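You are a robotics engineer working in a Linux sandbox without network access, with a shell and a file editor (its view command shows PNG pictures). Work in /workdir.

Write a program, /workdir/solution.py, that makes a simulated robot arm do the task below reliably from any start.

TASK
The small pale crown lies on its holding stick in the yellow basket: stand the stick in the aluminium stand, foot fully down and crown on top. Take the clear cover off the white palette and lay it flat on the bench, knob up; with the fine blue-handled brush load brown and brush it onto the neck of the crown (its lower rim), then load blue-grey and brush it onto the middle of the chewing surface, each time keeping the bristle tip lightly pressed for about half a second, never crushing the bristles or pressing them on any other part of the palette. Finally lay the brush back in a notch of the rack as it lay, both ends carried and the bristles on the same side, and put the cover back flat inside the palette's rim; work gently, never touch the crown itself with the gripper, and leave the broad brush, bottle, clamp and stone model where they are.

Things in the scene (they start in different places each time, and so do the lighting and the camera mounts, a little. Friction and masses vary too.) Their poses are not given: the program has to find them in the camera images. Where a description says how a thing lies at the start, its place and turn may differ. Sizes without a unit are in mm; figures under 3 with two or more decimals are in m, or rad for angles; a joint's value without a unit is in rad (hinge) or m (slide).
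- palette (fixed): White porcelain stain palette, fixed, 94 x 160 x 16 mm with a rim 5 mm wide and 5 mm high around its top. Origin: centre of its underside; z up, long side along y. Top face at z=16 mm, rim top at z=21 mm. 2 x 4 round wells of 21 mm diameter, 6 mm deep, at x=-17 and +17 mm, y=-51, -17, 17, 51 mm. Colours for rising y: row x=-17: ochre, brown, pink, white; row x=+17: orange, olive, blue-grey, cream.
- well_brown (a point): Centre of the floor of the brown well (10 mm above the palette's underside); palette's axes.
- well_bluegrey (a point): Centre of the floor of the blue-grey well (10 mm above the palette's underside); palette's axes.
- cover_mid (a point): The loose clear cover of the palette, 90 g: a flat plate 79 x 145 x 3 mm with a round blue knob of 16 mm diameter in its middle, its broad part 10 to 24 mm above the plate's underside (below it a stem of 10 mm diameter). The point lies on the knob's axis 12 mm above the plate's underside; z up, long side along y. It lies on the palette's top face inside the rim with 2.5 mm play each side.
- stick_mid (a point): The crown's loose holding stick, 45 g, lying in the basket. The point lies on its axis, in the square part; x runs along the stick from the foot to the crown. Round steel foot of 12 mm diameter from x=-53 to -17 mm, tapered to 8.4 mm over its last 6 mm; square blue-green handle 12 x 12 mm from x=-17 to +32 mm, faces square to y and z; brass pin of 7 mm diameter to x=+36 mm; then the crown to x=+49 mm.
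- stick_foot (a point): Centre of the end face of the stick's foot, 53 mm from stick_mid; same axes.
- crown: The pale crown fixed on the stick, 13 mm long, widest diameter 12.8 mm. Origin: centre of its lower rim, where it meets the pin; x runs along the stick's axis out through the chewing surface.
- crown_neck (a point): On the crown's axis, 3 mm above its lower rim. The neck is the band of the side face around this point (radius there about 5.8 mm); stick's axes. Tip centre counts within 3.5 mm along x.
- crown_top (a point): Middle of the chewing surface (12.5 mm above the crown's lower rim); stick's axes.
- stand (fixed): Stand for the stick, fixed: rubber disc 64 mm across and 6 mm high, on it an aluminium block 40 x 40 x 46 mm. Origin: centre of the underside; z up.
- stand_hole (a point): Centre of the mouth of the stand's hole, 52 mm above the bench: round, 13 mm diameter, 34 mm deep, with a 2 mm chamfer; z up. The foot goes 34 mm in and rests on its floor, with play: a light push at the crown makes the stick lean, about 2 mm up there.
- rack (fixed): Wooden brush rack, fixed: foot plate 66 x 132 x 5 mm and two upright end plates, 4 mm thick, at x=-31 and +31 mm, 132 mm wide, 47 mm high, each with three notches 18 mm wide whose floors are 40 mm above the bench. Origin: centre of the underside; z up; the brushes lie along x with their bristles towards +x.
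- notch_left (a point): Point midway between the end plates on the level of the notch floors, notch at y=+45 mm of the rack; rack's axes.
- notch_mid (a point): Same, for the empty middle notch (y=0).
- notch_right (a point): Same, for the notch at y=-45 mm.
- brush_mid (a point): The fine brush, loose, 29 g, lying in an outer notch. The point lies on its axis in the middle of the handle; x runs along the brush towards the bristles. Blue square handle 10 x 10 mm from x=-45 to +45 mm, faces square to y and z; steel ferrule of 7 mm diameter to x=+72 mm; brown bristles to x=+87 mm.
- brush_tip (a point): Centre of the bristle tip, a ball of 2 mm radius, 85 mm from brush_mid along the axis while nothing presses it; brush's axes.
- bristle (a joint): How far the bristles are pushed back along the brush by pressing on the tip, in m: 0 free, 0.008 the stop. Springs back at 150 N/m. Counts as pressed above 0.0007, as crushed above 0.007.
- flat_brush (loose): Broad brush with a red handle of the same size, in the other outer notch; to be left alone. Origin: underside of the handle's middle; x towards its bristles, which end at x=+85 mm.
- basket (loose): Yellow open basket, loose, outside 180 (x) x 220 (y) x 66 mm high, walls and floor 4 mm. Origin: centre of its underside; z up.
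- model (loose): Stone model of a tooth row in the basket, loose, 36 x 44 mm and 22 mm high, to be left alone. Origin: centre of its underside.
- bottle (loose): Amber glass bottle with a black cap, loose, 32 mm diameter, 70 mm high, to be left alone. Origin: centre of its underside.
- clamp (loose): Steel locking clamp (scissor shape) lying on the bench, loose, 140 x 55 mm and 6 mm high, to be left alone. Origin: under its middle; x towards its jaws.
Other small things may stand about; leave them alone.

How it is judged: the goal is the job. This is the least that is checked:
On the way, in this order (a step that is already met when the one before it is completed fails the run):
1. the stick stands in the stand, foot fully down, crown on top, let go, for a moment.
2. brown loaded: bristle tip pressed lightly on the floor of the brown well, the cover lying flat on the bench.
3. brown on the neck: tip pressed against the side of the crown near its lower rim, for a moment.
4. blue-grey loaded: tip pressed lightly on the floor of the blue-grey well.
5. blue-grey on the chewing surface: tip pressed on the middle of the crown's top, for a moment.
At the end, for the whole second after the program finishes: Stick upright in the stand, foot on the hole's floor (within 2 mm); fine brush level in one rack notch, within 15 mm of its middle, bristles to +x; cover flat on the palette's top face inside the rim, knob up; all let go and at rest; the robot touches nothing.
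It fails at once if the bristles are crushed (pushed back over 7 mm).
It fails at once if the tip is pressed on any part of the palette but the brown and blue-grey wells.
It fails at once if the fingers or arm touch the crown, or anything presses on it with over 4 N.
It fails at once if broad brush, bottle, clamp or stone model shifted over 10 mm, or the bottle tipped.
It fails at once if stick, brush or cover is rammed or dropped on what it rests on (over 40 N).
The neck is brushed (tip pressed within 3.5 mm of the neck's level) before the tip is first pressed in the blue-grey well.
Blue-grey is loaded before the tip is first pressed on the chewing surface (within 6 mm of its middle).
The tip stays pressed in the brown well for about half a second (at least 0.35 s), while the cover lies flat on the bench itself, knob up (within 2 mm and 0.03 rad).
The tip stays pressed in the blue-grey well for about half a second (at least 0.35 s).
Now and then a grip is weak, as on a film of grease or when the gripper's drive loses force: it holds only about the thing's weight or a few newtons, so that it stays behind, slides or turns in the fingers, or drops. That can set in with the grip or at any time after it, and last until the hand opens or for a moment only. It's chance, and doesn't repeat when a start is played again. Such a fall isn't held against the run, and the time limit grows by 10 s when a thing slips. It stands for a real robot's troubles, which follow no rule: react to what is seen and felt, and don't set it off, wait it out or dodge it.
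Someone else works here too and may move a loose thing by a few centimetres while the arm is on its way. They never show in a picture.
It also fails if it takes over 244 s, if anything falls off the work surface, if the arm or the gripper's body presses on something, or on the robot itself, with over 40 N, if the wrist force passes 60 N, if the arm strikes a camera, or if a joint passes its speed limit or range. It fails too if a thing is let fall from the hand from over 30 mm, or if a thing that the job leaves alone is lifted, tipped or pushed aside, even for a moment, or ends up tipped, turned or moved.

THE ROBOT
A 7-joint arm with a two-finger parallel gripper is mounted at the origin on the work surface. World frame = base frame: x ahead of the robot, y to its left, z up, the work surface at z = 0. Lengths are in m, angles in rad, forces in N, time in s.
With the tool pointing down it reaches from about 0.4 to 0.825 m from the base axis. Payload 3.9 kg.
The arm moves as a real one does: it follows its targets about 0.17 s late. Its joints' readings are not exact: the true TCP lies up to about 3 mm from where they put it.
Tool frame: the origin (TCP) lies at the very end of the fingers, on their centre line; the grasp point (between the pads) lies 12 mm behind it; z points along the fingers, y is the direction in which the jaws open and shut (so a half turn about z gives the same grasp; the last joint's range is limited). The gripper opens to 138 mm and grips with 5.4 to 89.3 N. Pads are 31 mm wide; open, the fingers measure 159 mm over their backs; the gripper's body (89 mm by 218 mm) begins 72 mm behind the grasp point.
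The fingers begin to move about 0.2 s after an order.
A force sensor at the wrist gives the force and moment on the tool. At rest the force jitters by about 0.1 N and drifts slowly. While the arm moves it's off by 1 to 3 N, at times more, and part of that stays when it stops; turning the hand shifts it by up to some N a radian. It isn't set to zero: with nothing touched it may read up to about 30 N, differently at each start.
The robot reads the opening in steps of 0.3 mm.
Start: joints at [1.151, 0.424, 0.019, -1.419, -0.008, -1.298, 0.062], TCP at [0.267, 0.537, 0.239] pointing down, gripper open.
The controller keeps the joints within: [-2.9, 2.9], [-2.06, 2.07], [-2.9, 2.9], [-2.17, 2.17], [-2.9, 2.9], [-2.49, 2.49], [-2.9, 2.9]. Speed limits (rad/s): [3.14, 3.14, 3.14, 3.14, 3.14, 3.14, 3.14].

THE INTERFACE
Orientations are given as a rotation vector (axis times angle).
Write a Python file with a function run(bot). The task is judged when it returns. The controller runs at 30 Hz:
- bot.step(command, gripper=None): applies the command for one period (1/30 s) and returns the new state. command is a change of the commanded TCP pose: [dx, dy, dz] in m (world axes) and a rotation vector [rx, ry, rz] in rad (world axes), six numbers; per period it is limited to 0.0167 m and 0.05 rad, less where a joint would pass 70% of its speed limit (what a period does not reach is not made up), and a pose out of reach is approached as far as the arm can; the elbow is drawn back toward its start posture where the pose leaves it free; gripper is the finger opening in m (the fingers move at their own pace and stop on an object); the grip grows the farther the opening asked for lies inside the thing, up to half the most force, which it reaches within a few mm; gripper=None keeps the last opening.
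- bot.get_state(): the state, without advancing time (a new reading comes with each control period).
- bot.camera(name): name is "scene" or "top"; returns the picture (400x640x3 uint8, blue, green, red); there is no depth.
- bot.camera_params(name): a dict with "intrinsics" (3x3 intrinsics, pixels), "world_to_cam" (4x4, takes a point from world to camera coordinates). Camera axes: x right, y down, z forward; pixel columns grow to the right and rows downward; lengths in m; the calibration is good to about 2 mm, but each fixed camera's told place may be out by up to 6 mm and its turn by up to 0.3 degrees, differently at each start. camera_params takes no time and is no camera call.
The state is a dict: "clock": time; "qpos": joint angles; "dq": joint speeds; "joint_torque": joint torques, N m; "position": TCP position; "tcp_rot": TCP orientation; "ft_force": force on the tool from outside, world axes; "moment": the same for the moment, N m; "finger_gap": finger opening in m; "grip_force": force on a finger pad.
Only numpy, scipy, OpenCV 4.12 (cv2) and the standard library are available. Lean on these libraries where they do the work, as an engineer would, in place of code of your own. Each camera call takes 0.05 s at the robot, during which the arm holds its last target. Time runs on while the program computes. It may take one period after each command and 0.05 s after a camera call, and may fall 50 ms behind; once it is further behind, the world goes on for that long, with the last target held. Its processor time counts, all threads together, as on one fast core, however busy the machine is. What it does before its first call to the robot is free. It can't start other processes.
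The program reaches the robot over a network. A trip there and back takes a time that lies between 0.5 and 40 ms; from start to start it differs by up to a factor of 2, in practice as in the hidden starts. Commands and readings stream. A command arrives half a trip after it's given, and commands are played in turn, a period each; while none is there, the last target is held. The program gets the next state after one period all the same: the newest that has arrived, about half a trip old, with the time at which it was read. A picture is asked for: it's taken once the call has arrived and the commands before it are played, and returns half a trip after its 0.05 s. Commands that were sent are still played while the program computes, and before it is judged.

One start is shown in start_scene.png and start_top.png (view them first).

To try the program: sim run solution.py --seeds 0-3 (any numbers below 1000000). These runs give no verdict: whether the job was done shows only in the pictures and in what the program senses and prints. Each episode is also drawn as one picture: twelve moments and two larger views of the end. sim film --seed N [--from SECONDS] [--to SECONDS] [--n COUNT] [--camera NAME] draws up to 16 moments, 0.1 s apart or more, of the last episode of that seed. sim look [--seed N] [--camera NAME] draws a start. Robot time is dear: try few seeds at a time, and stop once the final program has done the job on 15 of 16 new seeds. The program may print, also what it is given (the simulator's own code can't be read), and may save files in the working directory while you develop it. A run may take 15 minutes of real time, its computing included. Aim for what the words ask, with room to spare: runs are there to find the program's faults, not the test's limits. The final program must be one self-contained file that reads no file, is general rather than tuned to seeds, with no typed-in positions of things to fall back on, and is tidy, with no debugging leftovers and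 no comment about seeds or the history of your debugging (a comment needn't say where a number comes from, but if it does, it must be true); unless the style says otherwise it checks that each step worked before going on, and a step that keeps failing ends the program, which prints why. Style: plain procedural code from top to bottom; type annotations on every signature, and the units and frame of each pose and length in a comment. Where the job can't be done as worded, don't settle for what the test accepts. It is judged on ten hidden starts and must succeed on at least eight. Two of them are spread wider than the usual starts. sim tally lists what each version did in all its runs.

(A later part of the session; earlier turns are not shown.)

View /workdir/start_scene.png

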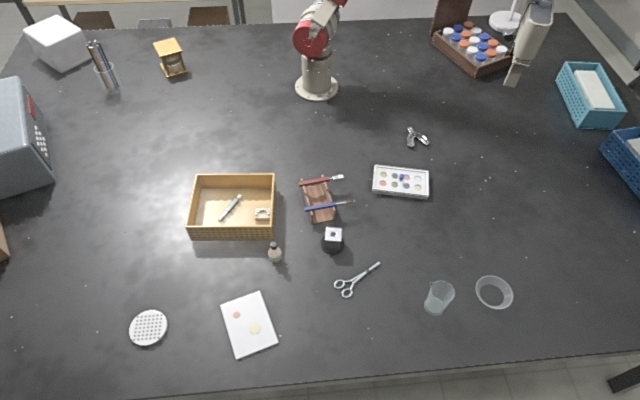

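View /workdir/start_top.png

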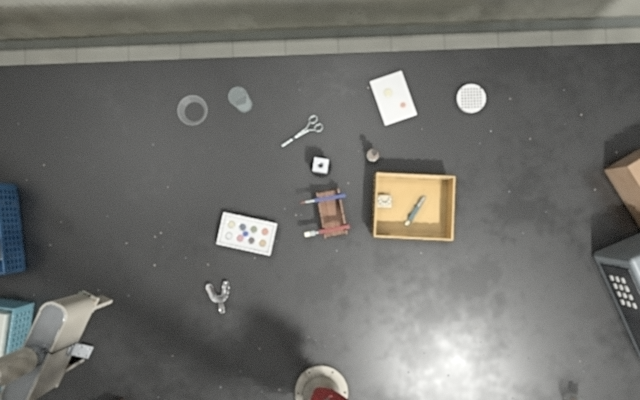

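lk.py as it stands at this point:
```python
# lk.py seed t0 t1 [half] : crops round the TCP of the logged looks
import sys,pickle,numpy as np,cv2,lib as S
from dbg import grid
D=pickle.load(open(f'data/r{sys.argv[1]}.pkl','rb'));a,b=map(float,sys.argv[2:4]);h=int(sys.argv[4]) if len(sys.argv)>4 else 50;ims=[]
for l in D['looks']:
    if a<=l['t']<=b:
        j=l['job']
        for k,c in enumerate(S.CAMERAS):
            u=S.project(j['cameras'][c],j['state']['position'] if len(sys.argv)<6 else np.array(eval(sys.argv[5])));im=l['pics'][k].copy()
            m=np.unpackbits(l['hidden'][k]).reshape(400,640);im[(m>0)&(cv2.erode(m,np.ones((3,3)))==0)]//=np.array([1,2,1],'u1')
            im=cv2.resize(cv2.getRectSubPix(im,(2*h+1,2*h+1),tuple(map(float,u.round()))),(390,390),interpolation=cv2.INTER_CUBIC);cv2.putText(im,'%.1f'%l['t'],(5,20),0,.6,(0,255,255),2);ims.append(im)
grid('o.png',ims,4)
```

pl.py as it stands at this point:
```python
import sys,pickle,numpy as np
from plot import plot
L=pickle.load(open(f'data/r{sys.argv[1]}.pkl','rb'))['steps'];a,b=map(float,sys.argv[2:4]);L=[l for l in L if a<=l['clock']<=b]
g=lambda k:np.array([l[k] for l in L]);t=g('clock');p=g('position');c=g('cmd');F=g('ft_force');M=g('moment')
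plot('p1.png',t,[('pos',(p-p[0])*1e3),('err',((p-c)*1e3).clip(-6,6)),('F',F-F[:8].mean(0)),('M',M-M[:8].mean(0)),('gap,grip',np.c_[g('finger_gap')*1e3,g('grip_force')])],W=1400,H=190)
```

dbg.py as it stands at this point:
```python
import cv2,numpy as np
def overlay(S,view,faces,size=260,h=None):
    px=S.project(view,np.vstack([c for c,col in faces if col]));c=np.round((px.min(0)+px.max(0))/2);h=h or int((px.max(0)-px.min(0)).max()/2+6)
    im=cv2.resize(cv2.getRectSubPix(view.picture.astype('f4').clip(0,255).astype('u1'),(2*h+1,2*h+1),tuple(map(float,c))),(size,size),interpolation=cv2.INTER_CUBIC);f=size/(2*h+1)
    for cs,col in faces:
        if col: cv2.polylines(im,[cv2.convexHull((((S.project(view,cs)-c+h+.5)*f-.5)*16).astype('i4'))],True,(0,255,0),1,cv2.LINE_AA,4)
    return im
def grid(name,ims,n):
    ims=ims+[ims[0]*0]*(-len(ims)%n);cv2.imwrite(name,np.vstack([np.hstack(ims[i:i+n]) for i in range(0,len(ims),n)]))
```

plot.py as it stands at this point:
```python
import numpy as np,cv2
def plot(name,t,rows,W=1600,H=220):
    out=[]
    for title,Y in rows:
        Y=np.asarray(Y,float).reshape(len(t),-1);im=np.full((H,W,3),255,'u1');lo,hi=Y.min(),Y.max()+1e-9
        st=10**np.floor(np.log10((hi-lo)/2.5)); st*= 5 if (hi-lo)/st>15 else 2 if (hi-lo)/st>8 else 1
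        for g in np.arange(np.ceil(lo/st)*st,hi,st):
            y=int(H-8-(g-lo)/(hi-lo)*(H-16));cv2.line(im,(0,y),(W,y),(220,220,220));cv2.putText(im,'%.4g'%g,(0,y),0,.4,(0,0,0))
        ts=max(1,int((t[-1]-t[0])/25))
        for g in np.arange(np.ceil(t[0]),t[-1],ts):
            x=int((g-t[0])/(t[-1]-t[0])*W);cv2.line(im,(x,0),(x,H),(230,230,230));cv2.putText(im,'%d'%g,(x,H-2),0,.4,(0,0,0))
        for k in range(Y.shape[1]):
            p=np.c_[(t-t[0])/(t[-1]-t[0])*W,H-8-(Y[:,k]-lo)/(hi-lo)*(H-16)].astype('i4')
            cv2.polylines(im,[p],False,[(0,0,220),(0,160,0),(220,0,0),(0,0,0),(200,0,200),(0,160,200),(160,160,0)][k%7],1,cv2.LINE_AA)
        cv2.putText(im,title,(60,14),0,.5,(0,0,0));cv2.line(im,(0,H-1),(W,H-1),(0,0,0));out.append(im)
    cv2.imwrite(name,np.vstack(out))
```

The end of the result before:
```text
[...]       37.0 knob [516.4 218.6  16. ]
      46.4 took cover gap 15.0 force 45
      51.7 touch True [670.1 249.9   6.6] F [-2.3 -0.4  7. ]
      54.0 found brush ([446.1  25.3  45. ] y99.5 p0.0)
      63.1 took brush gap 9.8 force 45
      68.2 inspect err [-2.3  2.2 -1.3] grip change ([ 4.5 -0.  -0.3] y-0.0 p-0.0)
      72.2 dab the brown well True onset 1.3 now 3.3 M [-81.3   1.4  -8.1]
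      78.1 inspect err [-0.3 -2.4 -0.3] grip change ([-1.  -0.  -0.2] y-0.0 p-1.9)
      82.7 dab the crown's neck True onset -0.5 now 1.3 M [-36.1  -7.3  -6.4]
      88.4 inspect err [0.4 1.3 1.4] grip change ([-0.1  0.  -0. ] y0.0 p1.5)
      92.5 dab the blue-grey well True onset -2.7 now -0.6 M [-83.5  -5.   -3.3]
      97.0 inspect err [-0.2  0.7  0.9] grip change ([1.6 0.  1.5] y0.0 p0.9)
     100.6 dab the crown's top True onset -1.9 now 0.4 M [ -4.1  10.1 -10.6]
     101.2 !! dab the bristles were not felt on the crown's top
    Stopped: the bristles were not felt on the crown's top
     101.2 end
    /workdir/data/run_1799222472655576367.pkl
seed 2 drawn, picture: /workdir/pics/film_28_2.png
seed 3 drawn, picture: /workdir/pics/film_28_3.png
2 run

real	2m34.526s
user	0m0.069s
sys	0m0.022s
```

```bash
cd /workdir; python3 lk.py 2 37 38 30 "(.704,.013,.08)"; mv o.png o1.png;  python3 lk.py 2 60 100 45; python3 pl.py 3 97 101.2; mv p1.png p2.png;  python3 pl.py 3 68 73.5; mv p1.png p3.png; python3 pl.py 2 78.6 85.5
```

View /workdir/o.png

View /workdir/p1.png

View /workdir/p2.png

View /workdir/p3.png

View /workdir/pics/film_28_2.png

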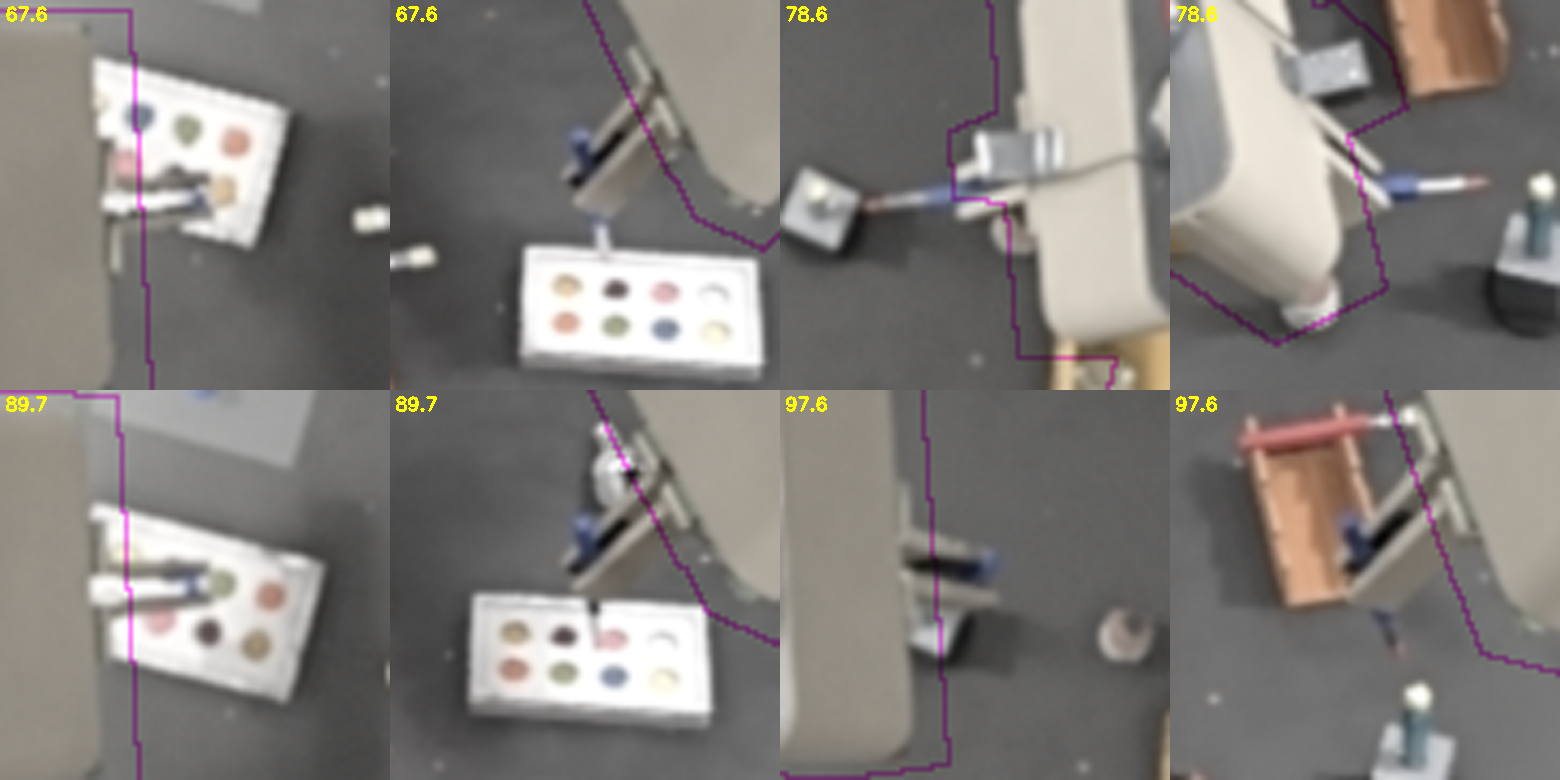

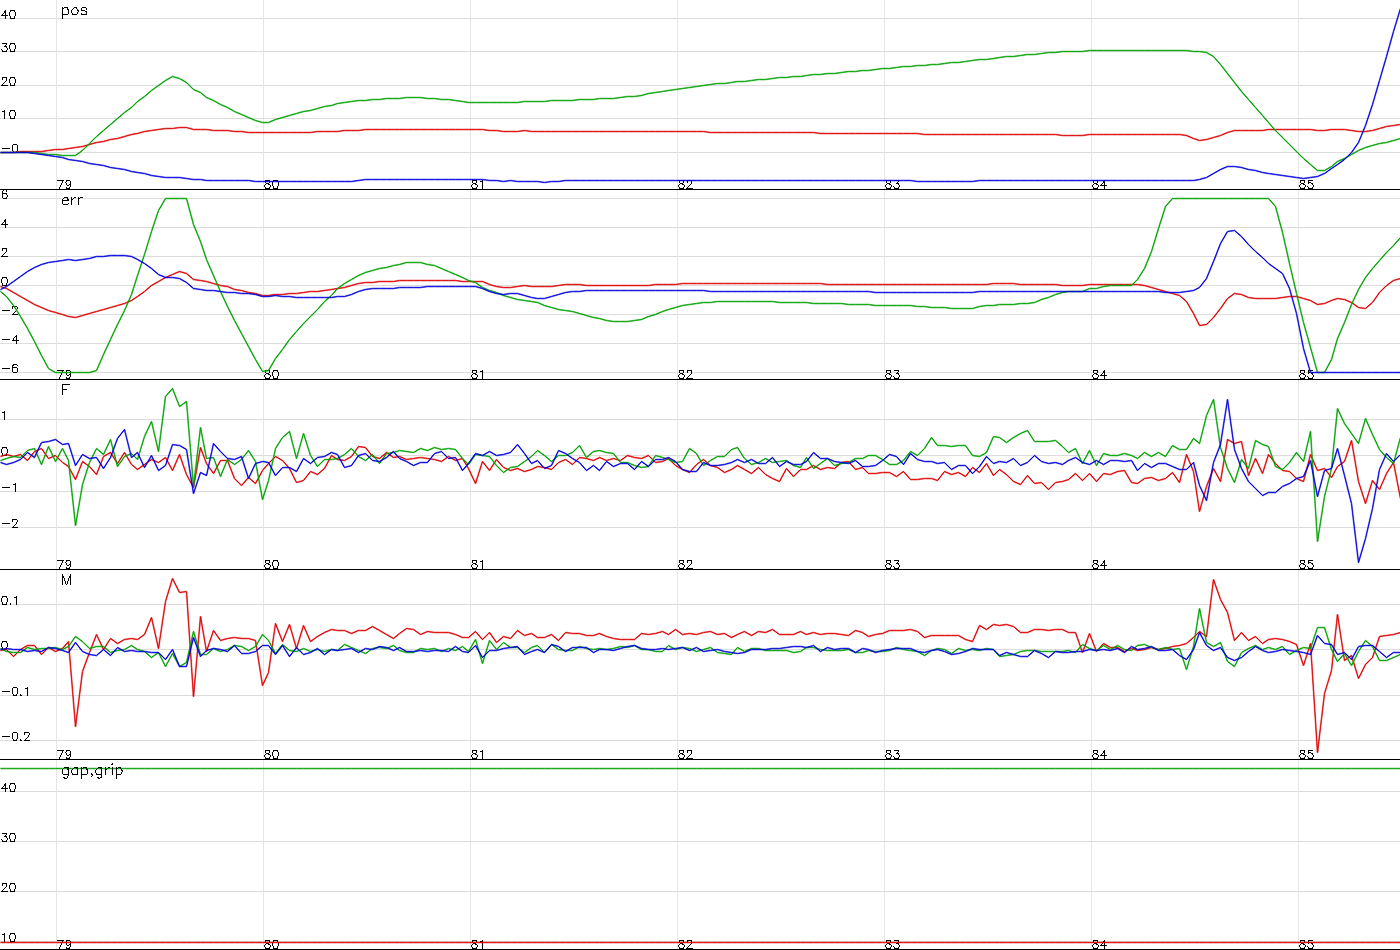

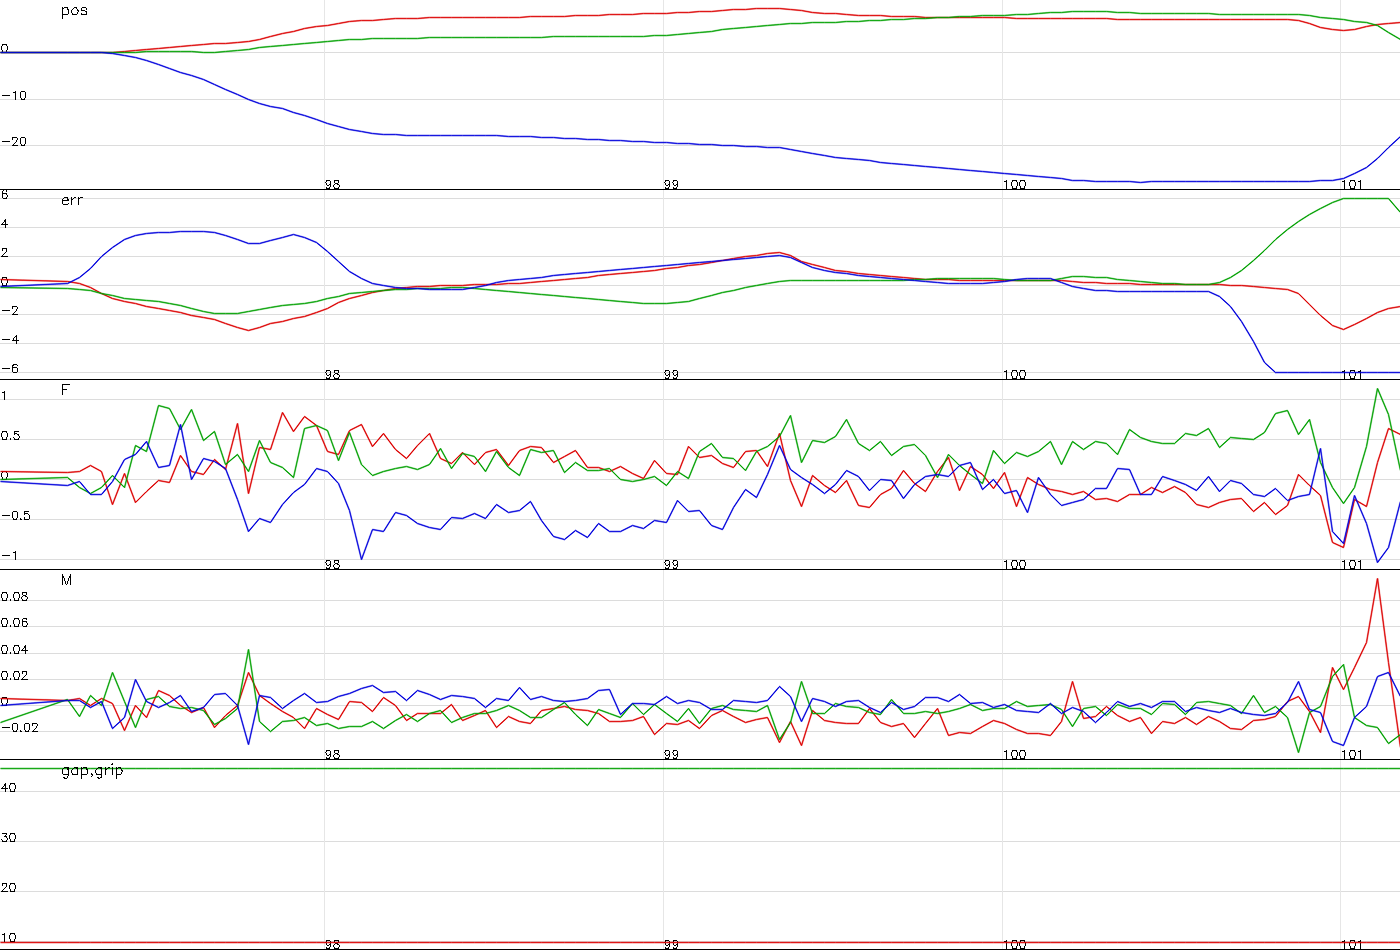

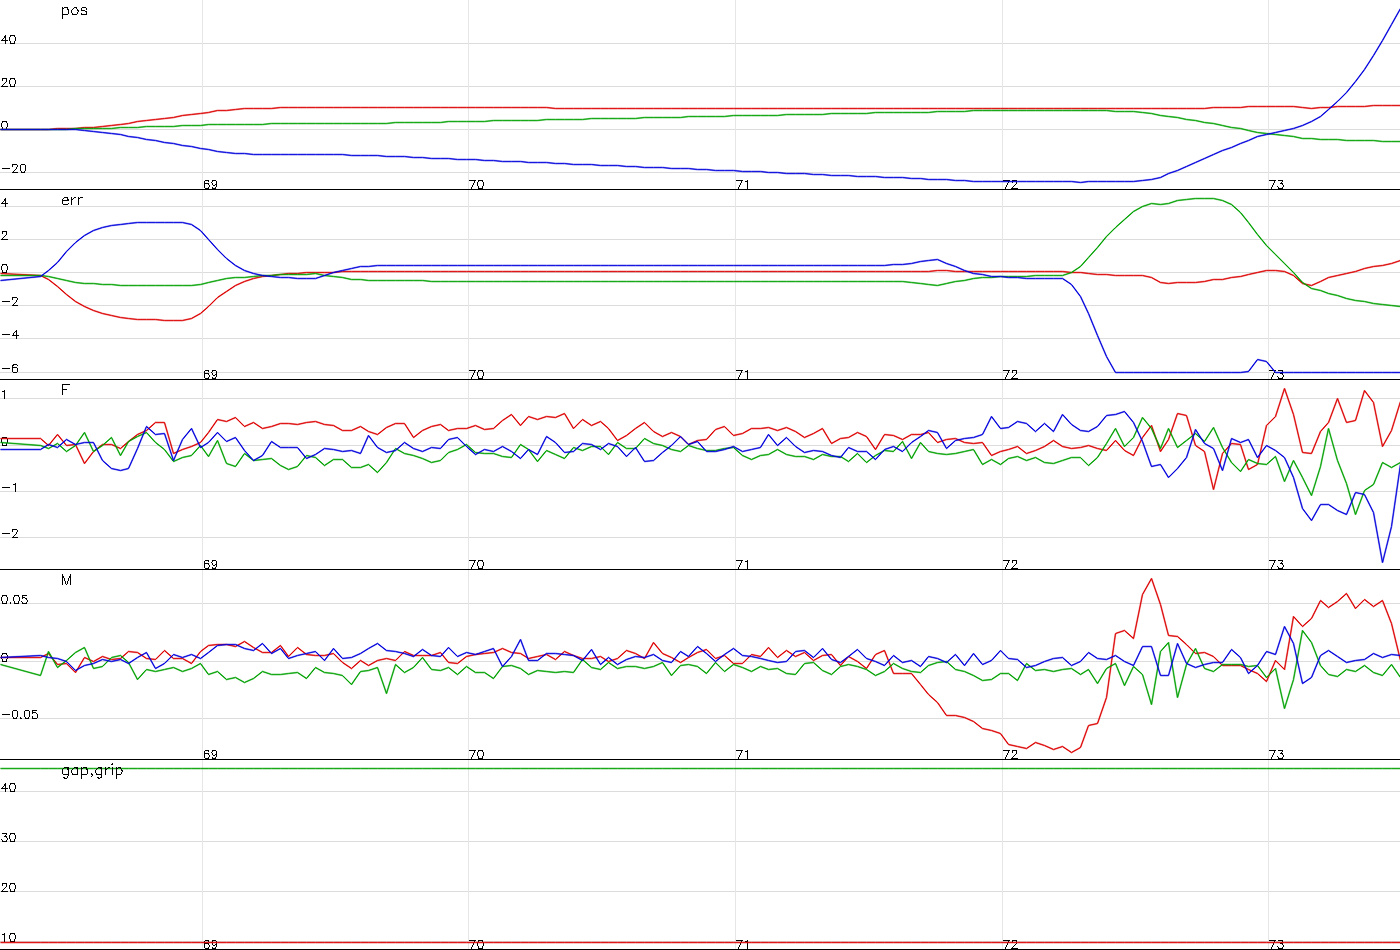

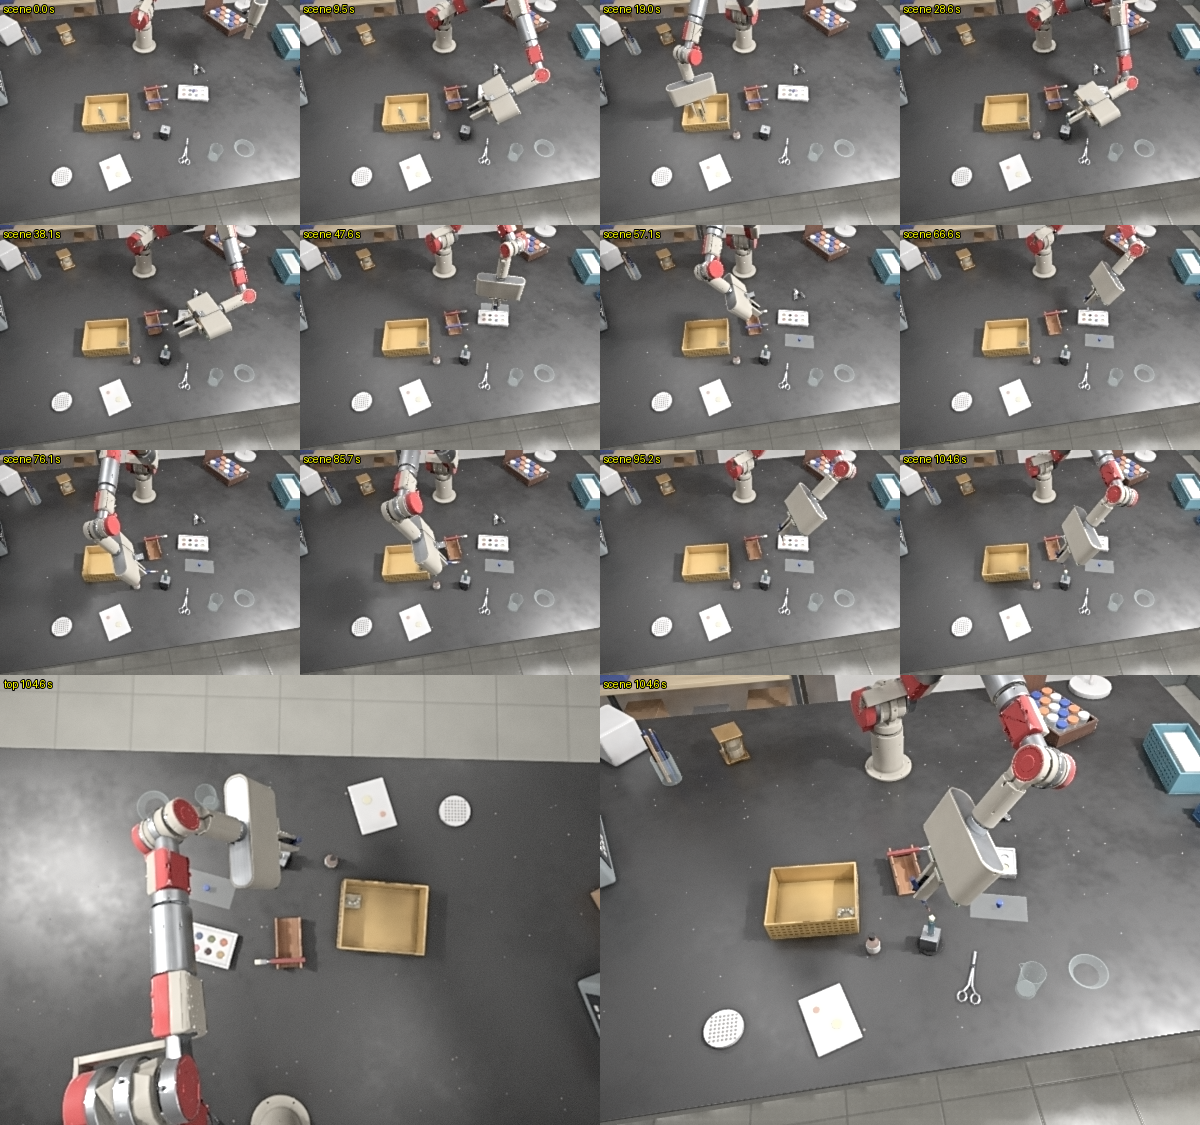

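```bash
cd /workdir; cat > t4.py <<'E'
import pickle,numpy as np,cv2,lib as S,os,sys
from dbg import *
from multiprocessing import Pool
cv2.setNumThreads(1)
np.set_printoptions(precision=2,suppress=True,linewidth=200)
def prep(s):
    d=pickle.load(open(f'data/s{s}.pkl','rb'));told={c:d[c+'_p'] for c in S.CAMERAS};V=[S.make_view(S.make_camera(c,told[c],np.zeros(6)),d[c][:2]) for c in S.CAMERAS]
    top,scene=V;marks=[];R={}
    for name,rm,model,level in(("palette",S.PALETTE,S.PALETTE,.018),("stand",S.STAND,S.STAND_TOP,.052),("rack",S.LOADED_RACK,S.RACK,.035)):
        a=R[name]=S.refine_level([top],model,S.find_fixed(top,rm,level,name))
        if name=='palette': bt=(S.search(scene,model,0.,level,S.BENCH,S.area_around(a[:3,3],.125),[S.yaw_of(a)])[0]-a)[:3,3]
        b=S.refine_level([scene],model,S.shifted(a,bt));p=S.apply(a,level*S.Z)
        marks.append((p,(.0003,.0003,.0002),[S.project(top,p),S.project(scene,S.apply(b,level*S.Z))]))
    cams,mis=S.adjust_cameras(told,marks)
    V=[S.make_view(cams[c],d[c][:2]) for c in S.CAMERAS];j=S.Job(rack=R['rack'],basket=S.find_basket(V[0]))
    R['brush']=S.find_rod(j,V,S.THE_BRUSH);R['stick']=S.find_rod(j,V,S.THE_STICK);R['basket']=j.basket
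    return cams,R
if not os.path.exists('data/prep.pkl'): pickle.dump(Pool(4).map(prep,range(24)),open('data/prep.pkl','wb'))
P=pickle.load(open('data/prep.pkl','rb'))
def halves(rings,col,n=6):
    out=[]
    for k in range(n):
        a=(np.array([k,k+1])+.5)*2*np.pi/n;m=a.mean()
        out.append((np.array([(x,r*1.05*np.cos(t),r*1.05*np.sin(t)) for x,r in rings for t in a])*1e-3,np.array([0,np.cos(m),np.sin(m)]),col))
    return out
H,F,B=S.BRUSH[1];fr=[(45,3.5),(72,3.5)];br=[(72,3),(86.5,1.8)]
M=dict(base=S.BRUSH,prism=(0,[H,halves(fr,S.STEEL),B]),prism2=(0,[H,halves(fr,S.STEEL),halves(br,(75,90,140))]),blind=(0,[H,S.lathe(0,[(46,2),(71,2)],None),B]))
def ev(a):
    s,name,mix=a;cams,R=P[s];d=pickle.load(open(f'data/s{s}.pkl','rb'));V=[S.make_view(cams[c],d[c][:2]) for c in S.CAMERAS];m=M[name]
    if mix!=1:
        for v in V: g=v.picture.mean(-1,keepdims=True);v.picture=g*mix+(v.picture-g)*2
    f=lambda x:R['brush']@S.pose(x[:3],x[3],x[4])
    x=S.refine(V,lambda x,e:S.placed(m,f(x),e),[.01]*3+[.1]*2,[.0008]*3+[.015]*2,12)
    a,b=[(np.linalg.inv(R['brush'])@S.refine_level([v],m,R['brush']))[0,3] for v in V]
    return np.r_[x[:3]*1e3,np.degrees(x[3:]),(S.apply(f(x),.085*S.X)[2]-.045)*1e3,a*1e3,b*1e3,S.apply(np.linalg.inv(R['rack']),f(x)[:3,3])[0]*1e3*np.sign(R['rack'][1,0])]
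if __name__=='__main__':
  print([round(np.degrees(S.yaw_of(R['brush']))) for _,R in P]);print([round(np.degrees(S.yaw_of(R['stick']))) for _,R in P]);print([round(np.degrees(S.yaw_of(R['basket']))) for _,R in P])
  with Pool(4) as p:
    for name in M:
        for mix in(1,.5,.2):
            r=np.array(p.map(ev,[(s,name,mix) for s in range(24)]));print(name,mix,'xyz yaw pitch tipz',r.mean(0),r.std(0))
E
OMP_NUM_THREADS=1 python3 t4.py; python3 -c "
import cv2,pickle,numpy as np,lib as S
from dbg import *
P=pickle.load(open('data/prep.pkl','rb'));ims=[]
for s in(2,3,9,13):
    d=pickle.load(open(f'data/s{s}.pkl','rb'));cams,R=P[s]
    for c in S.CAMERAS:
        v=S.make_view(cams[c],d[c]);v.picture=np.mean(d[c],0);ims.append(overlay(S,v,S.placed(S.BRUSH,R['brush'],v.eye),780)[260:520])
grid('o.png',ims,2)"
```

View /workdir/o.png

```text
[82, 89, 92, 99, 87, 97, 97, 92, 88, 97, 101, 97, 88, 88, 90, 100, 100, 79, 80, 94, 95, 93, 97, 87]
[132, 3, -164, -176, -135, -163, 162, 106, 132, -171, -125, 126, -136, -149, -136, 131, 35, 5, 160, 137, 153, -160, 155, -162]
[177, 169, 176, 167, 175, 17, 173, 172, 179, 12, 11, 173, 12, 6, 164, 3, 13, 178, 173, -180, 179, 174, 16, 3]
base 1 xyz yaw pitch tipz [ 0.23  0.03  0.98 -0.04 -1.56  3.3  -0.02  0.49  0.82] [0.33 0.19 0.9  0.22 0.71 0.98 0.12 0.68 2.03]
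base 0.5 xyz yaw pitch tipz [ 0.26  0.09  1.3  -0.1  -1.27  3.18 -0.02  0.68  0.85] [0.39 0.32 0.94 0.31 0.6  0.79 0.44 0.66 2.03]
base 0.2 xyz yaw pitch tipz [ 0.32  0.14  1.46 -0.08 -0.71  2.52  0.06  0.93  0.91] [0.67 0.45 1.03 0.41 0.75 1.17 0.78 0.81 2.09]
prism 1 xyz yaw pitch tipz [ 0.28  0.04  0.71  0.07 -0.56  1.54  0.03  0.49  0.87] [0.4  0.31 1.06 0.42 0.79 1.41 0.27 0.69 1.97]
prism 0.5 xyz yaw pitch tipz [ 0.3   0.14  0.96  0.07 -0.19  1.23 -0.02  0.65  0.89] [0.51 0.44 1.12 0.5  0.61 1.29 0.42 0.66 2.06]
prism 0.2 xyz yaw pitch tipz [ 0.33  0.18  1.17  0.06  0.05  1.1  -0.04  0.86  0.92] [0.62 0.54 1.27 0.53 0.73 1.61 0.66 0.92 2.01]
prism2 1 xyz yaw pitch tipz [ 0.16 -0.02  0.79  0.01 -0.46  1.48 -0.02  0.46  0.75] [0.39 0.39 1.15 0.65 0.76 1.43 0.37 0.67 1.95]
prism2 0.5 xyz yaw pitch tipz [ 0.24  0.1   0.97  0.03 -0.11  1.13  0.03  0.6   0.83] [0.43 0.43 1.11 0.55 0.72 1.61 0.47 0.66 1.98]
prism2 0.2 xyz yaw pitch tipz [ 0.33  0.14  1.16  0.06  0.12  0.98 -0.09  0.78  0.92] [0.74 0.57 1.32 0.53 0.65 1.82 0.72 0.91 2.03]
blind 1 xyz yaw pitch tipz [ 0.32 -0.02  0.78  0.04 -0.52  1.56 -0.03  0.68  0.91] [0.77 0.15 1.02 0.33 0.92 1.33 0.99 1.13 1.83]
blind 0.5 xyz yaw pitch tipz [ 0.21  0.07  1.04 -0.02 -0.27  1.44 -0.41  0.81  0.8 ] [0.92 0.37 1.14 0.38 0.82 1.38 0.78 0.9  2.09]
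blind 0.2 xyz yaw pitch tipz [ 0.04  0.15  1.14 -0.05 -0.08  1.27 -0.58  0.74  0.63] [0.97 0.49 1.29 0.48 0.76 1.77 1.01 1.26 2.07]
```

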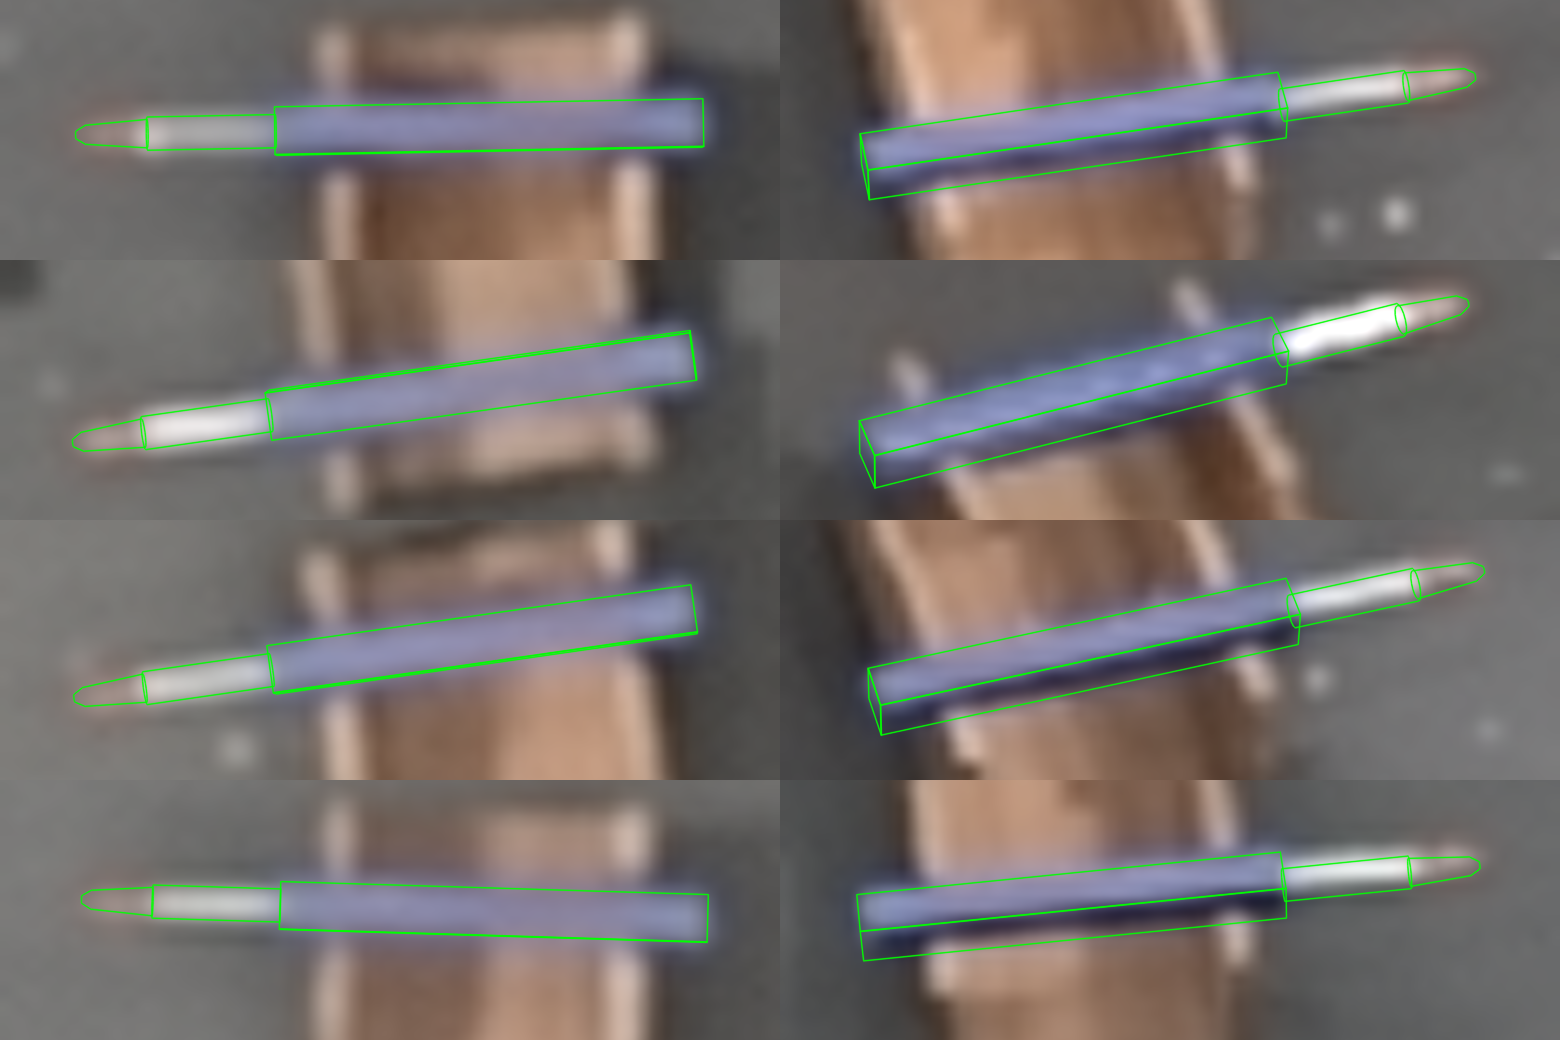

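```bash
cd /workdir; cat > pt.py <<'E'
# pt.py  seed:t0:t1 ... tip position and moment in brush-heading axes
import sys,pickle,numpy as np,cv2,lib as S
from scipy.spatial.transform import Rotation as Ro
from plot import plot
ims=[]
for a in sys.argv[1:]:
    s,a,b=a.split(':');a,b=float(a),float(b);D=pickle.load(open(f'data/r{s}.pkl','rb'));L=[l for l in D['steps'] if a<=l['clock']<=b]
    grip=[l for l in D['looks'] if l['t']<b][-1]['job']['grip']
    g=lambda k:np.array([l[k] for l in L]);t=g('clock');R=Ro.from_rotvec(g('tcp_rot'));tip=g('position')+R.apply(S.apply(grip,.085*S.X))
    y=R[0].as_matrix()[:,1];A=np.array([np.cross(y,S.Z),y,S.Z]);M=g('moment')@A.T;F=g('ft_force')@A.T;tip=tip@A.T*1e3;k=np.argmax(tip[:,0]-tip[:,2])
    plot('_.png',t,[(f'{s} tip fwd,side,z',(tip-tip[k]).clip(-12,5)),('M',(M-np.median(M[:25],0)).clip(-.12,.06)),('F',(F-np.median(F[:25],0)).clip(-1.2,1.2))],W=520,H=190);ims.append(cv2.imread('_.png'))
from dbg import grid
grid('p1.png',ims,3)
E
python3 pt.py 2:81.5:84.6 3:79.8:83.1 2:99.5:103 2:69:71.8 3:89.5:93 3:98:101
```

View /workdir/p1.png

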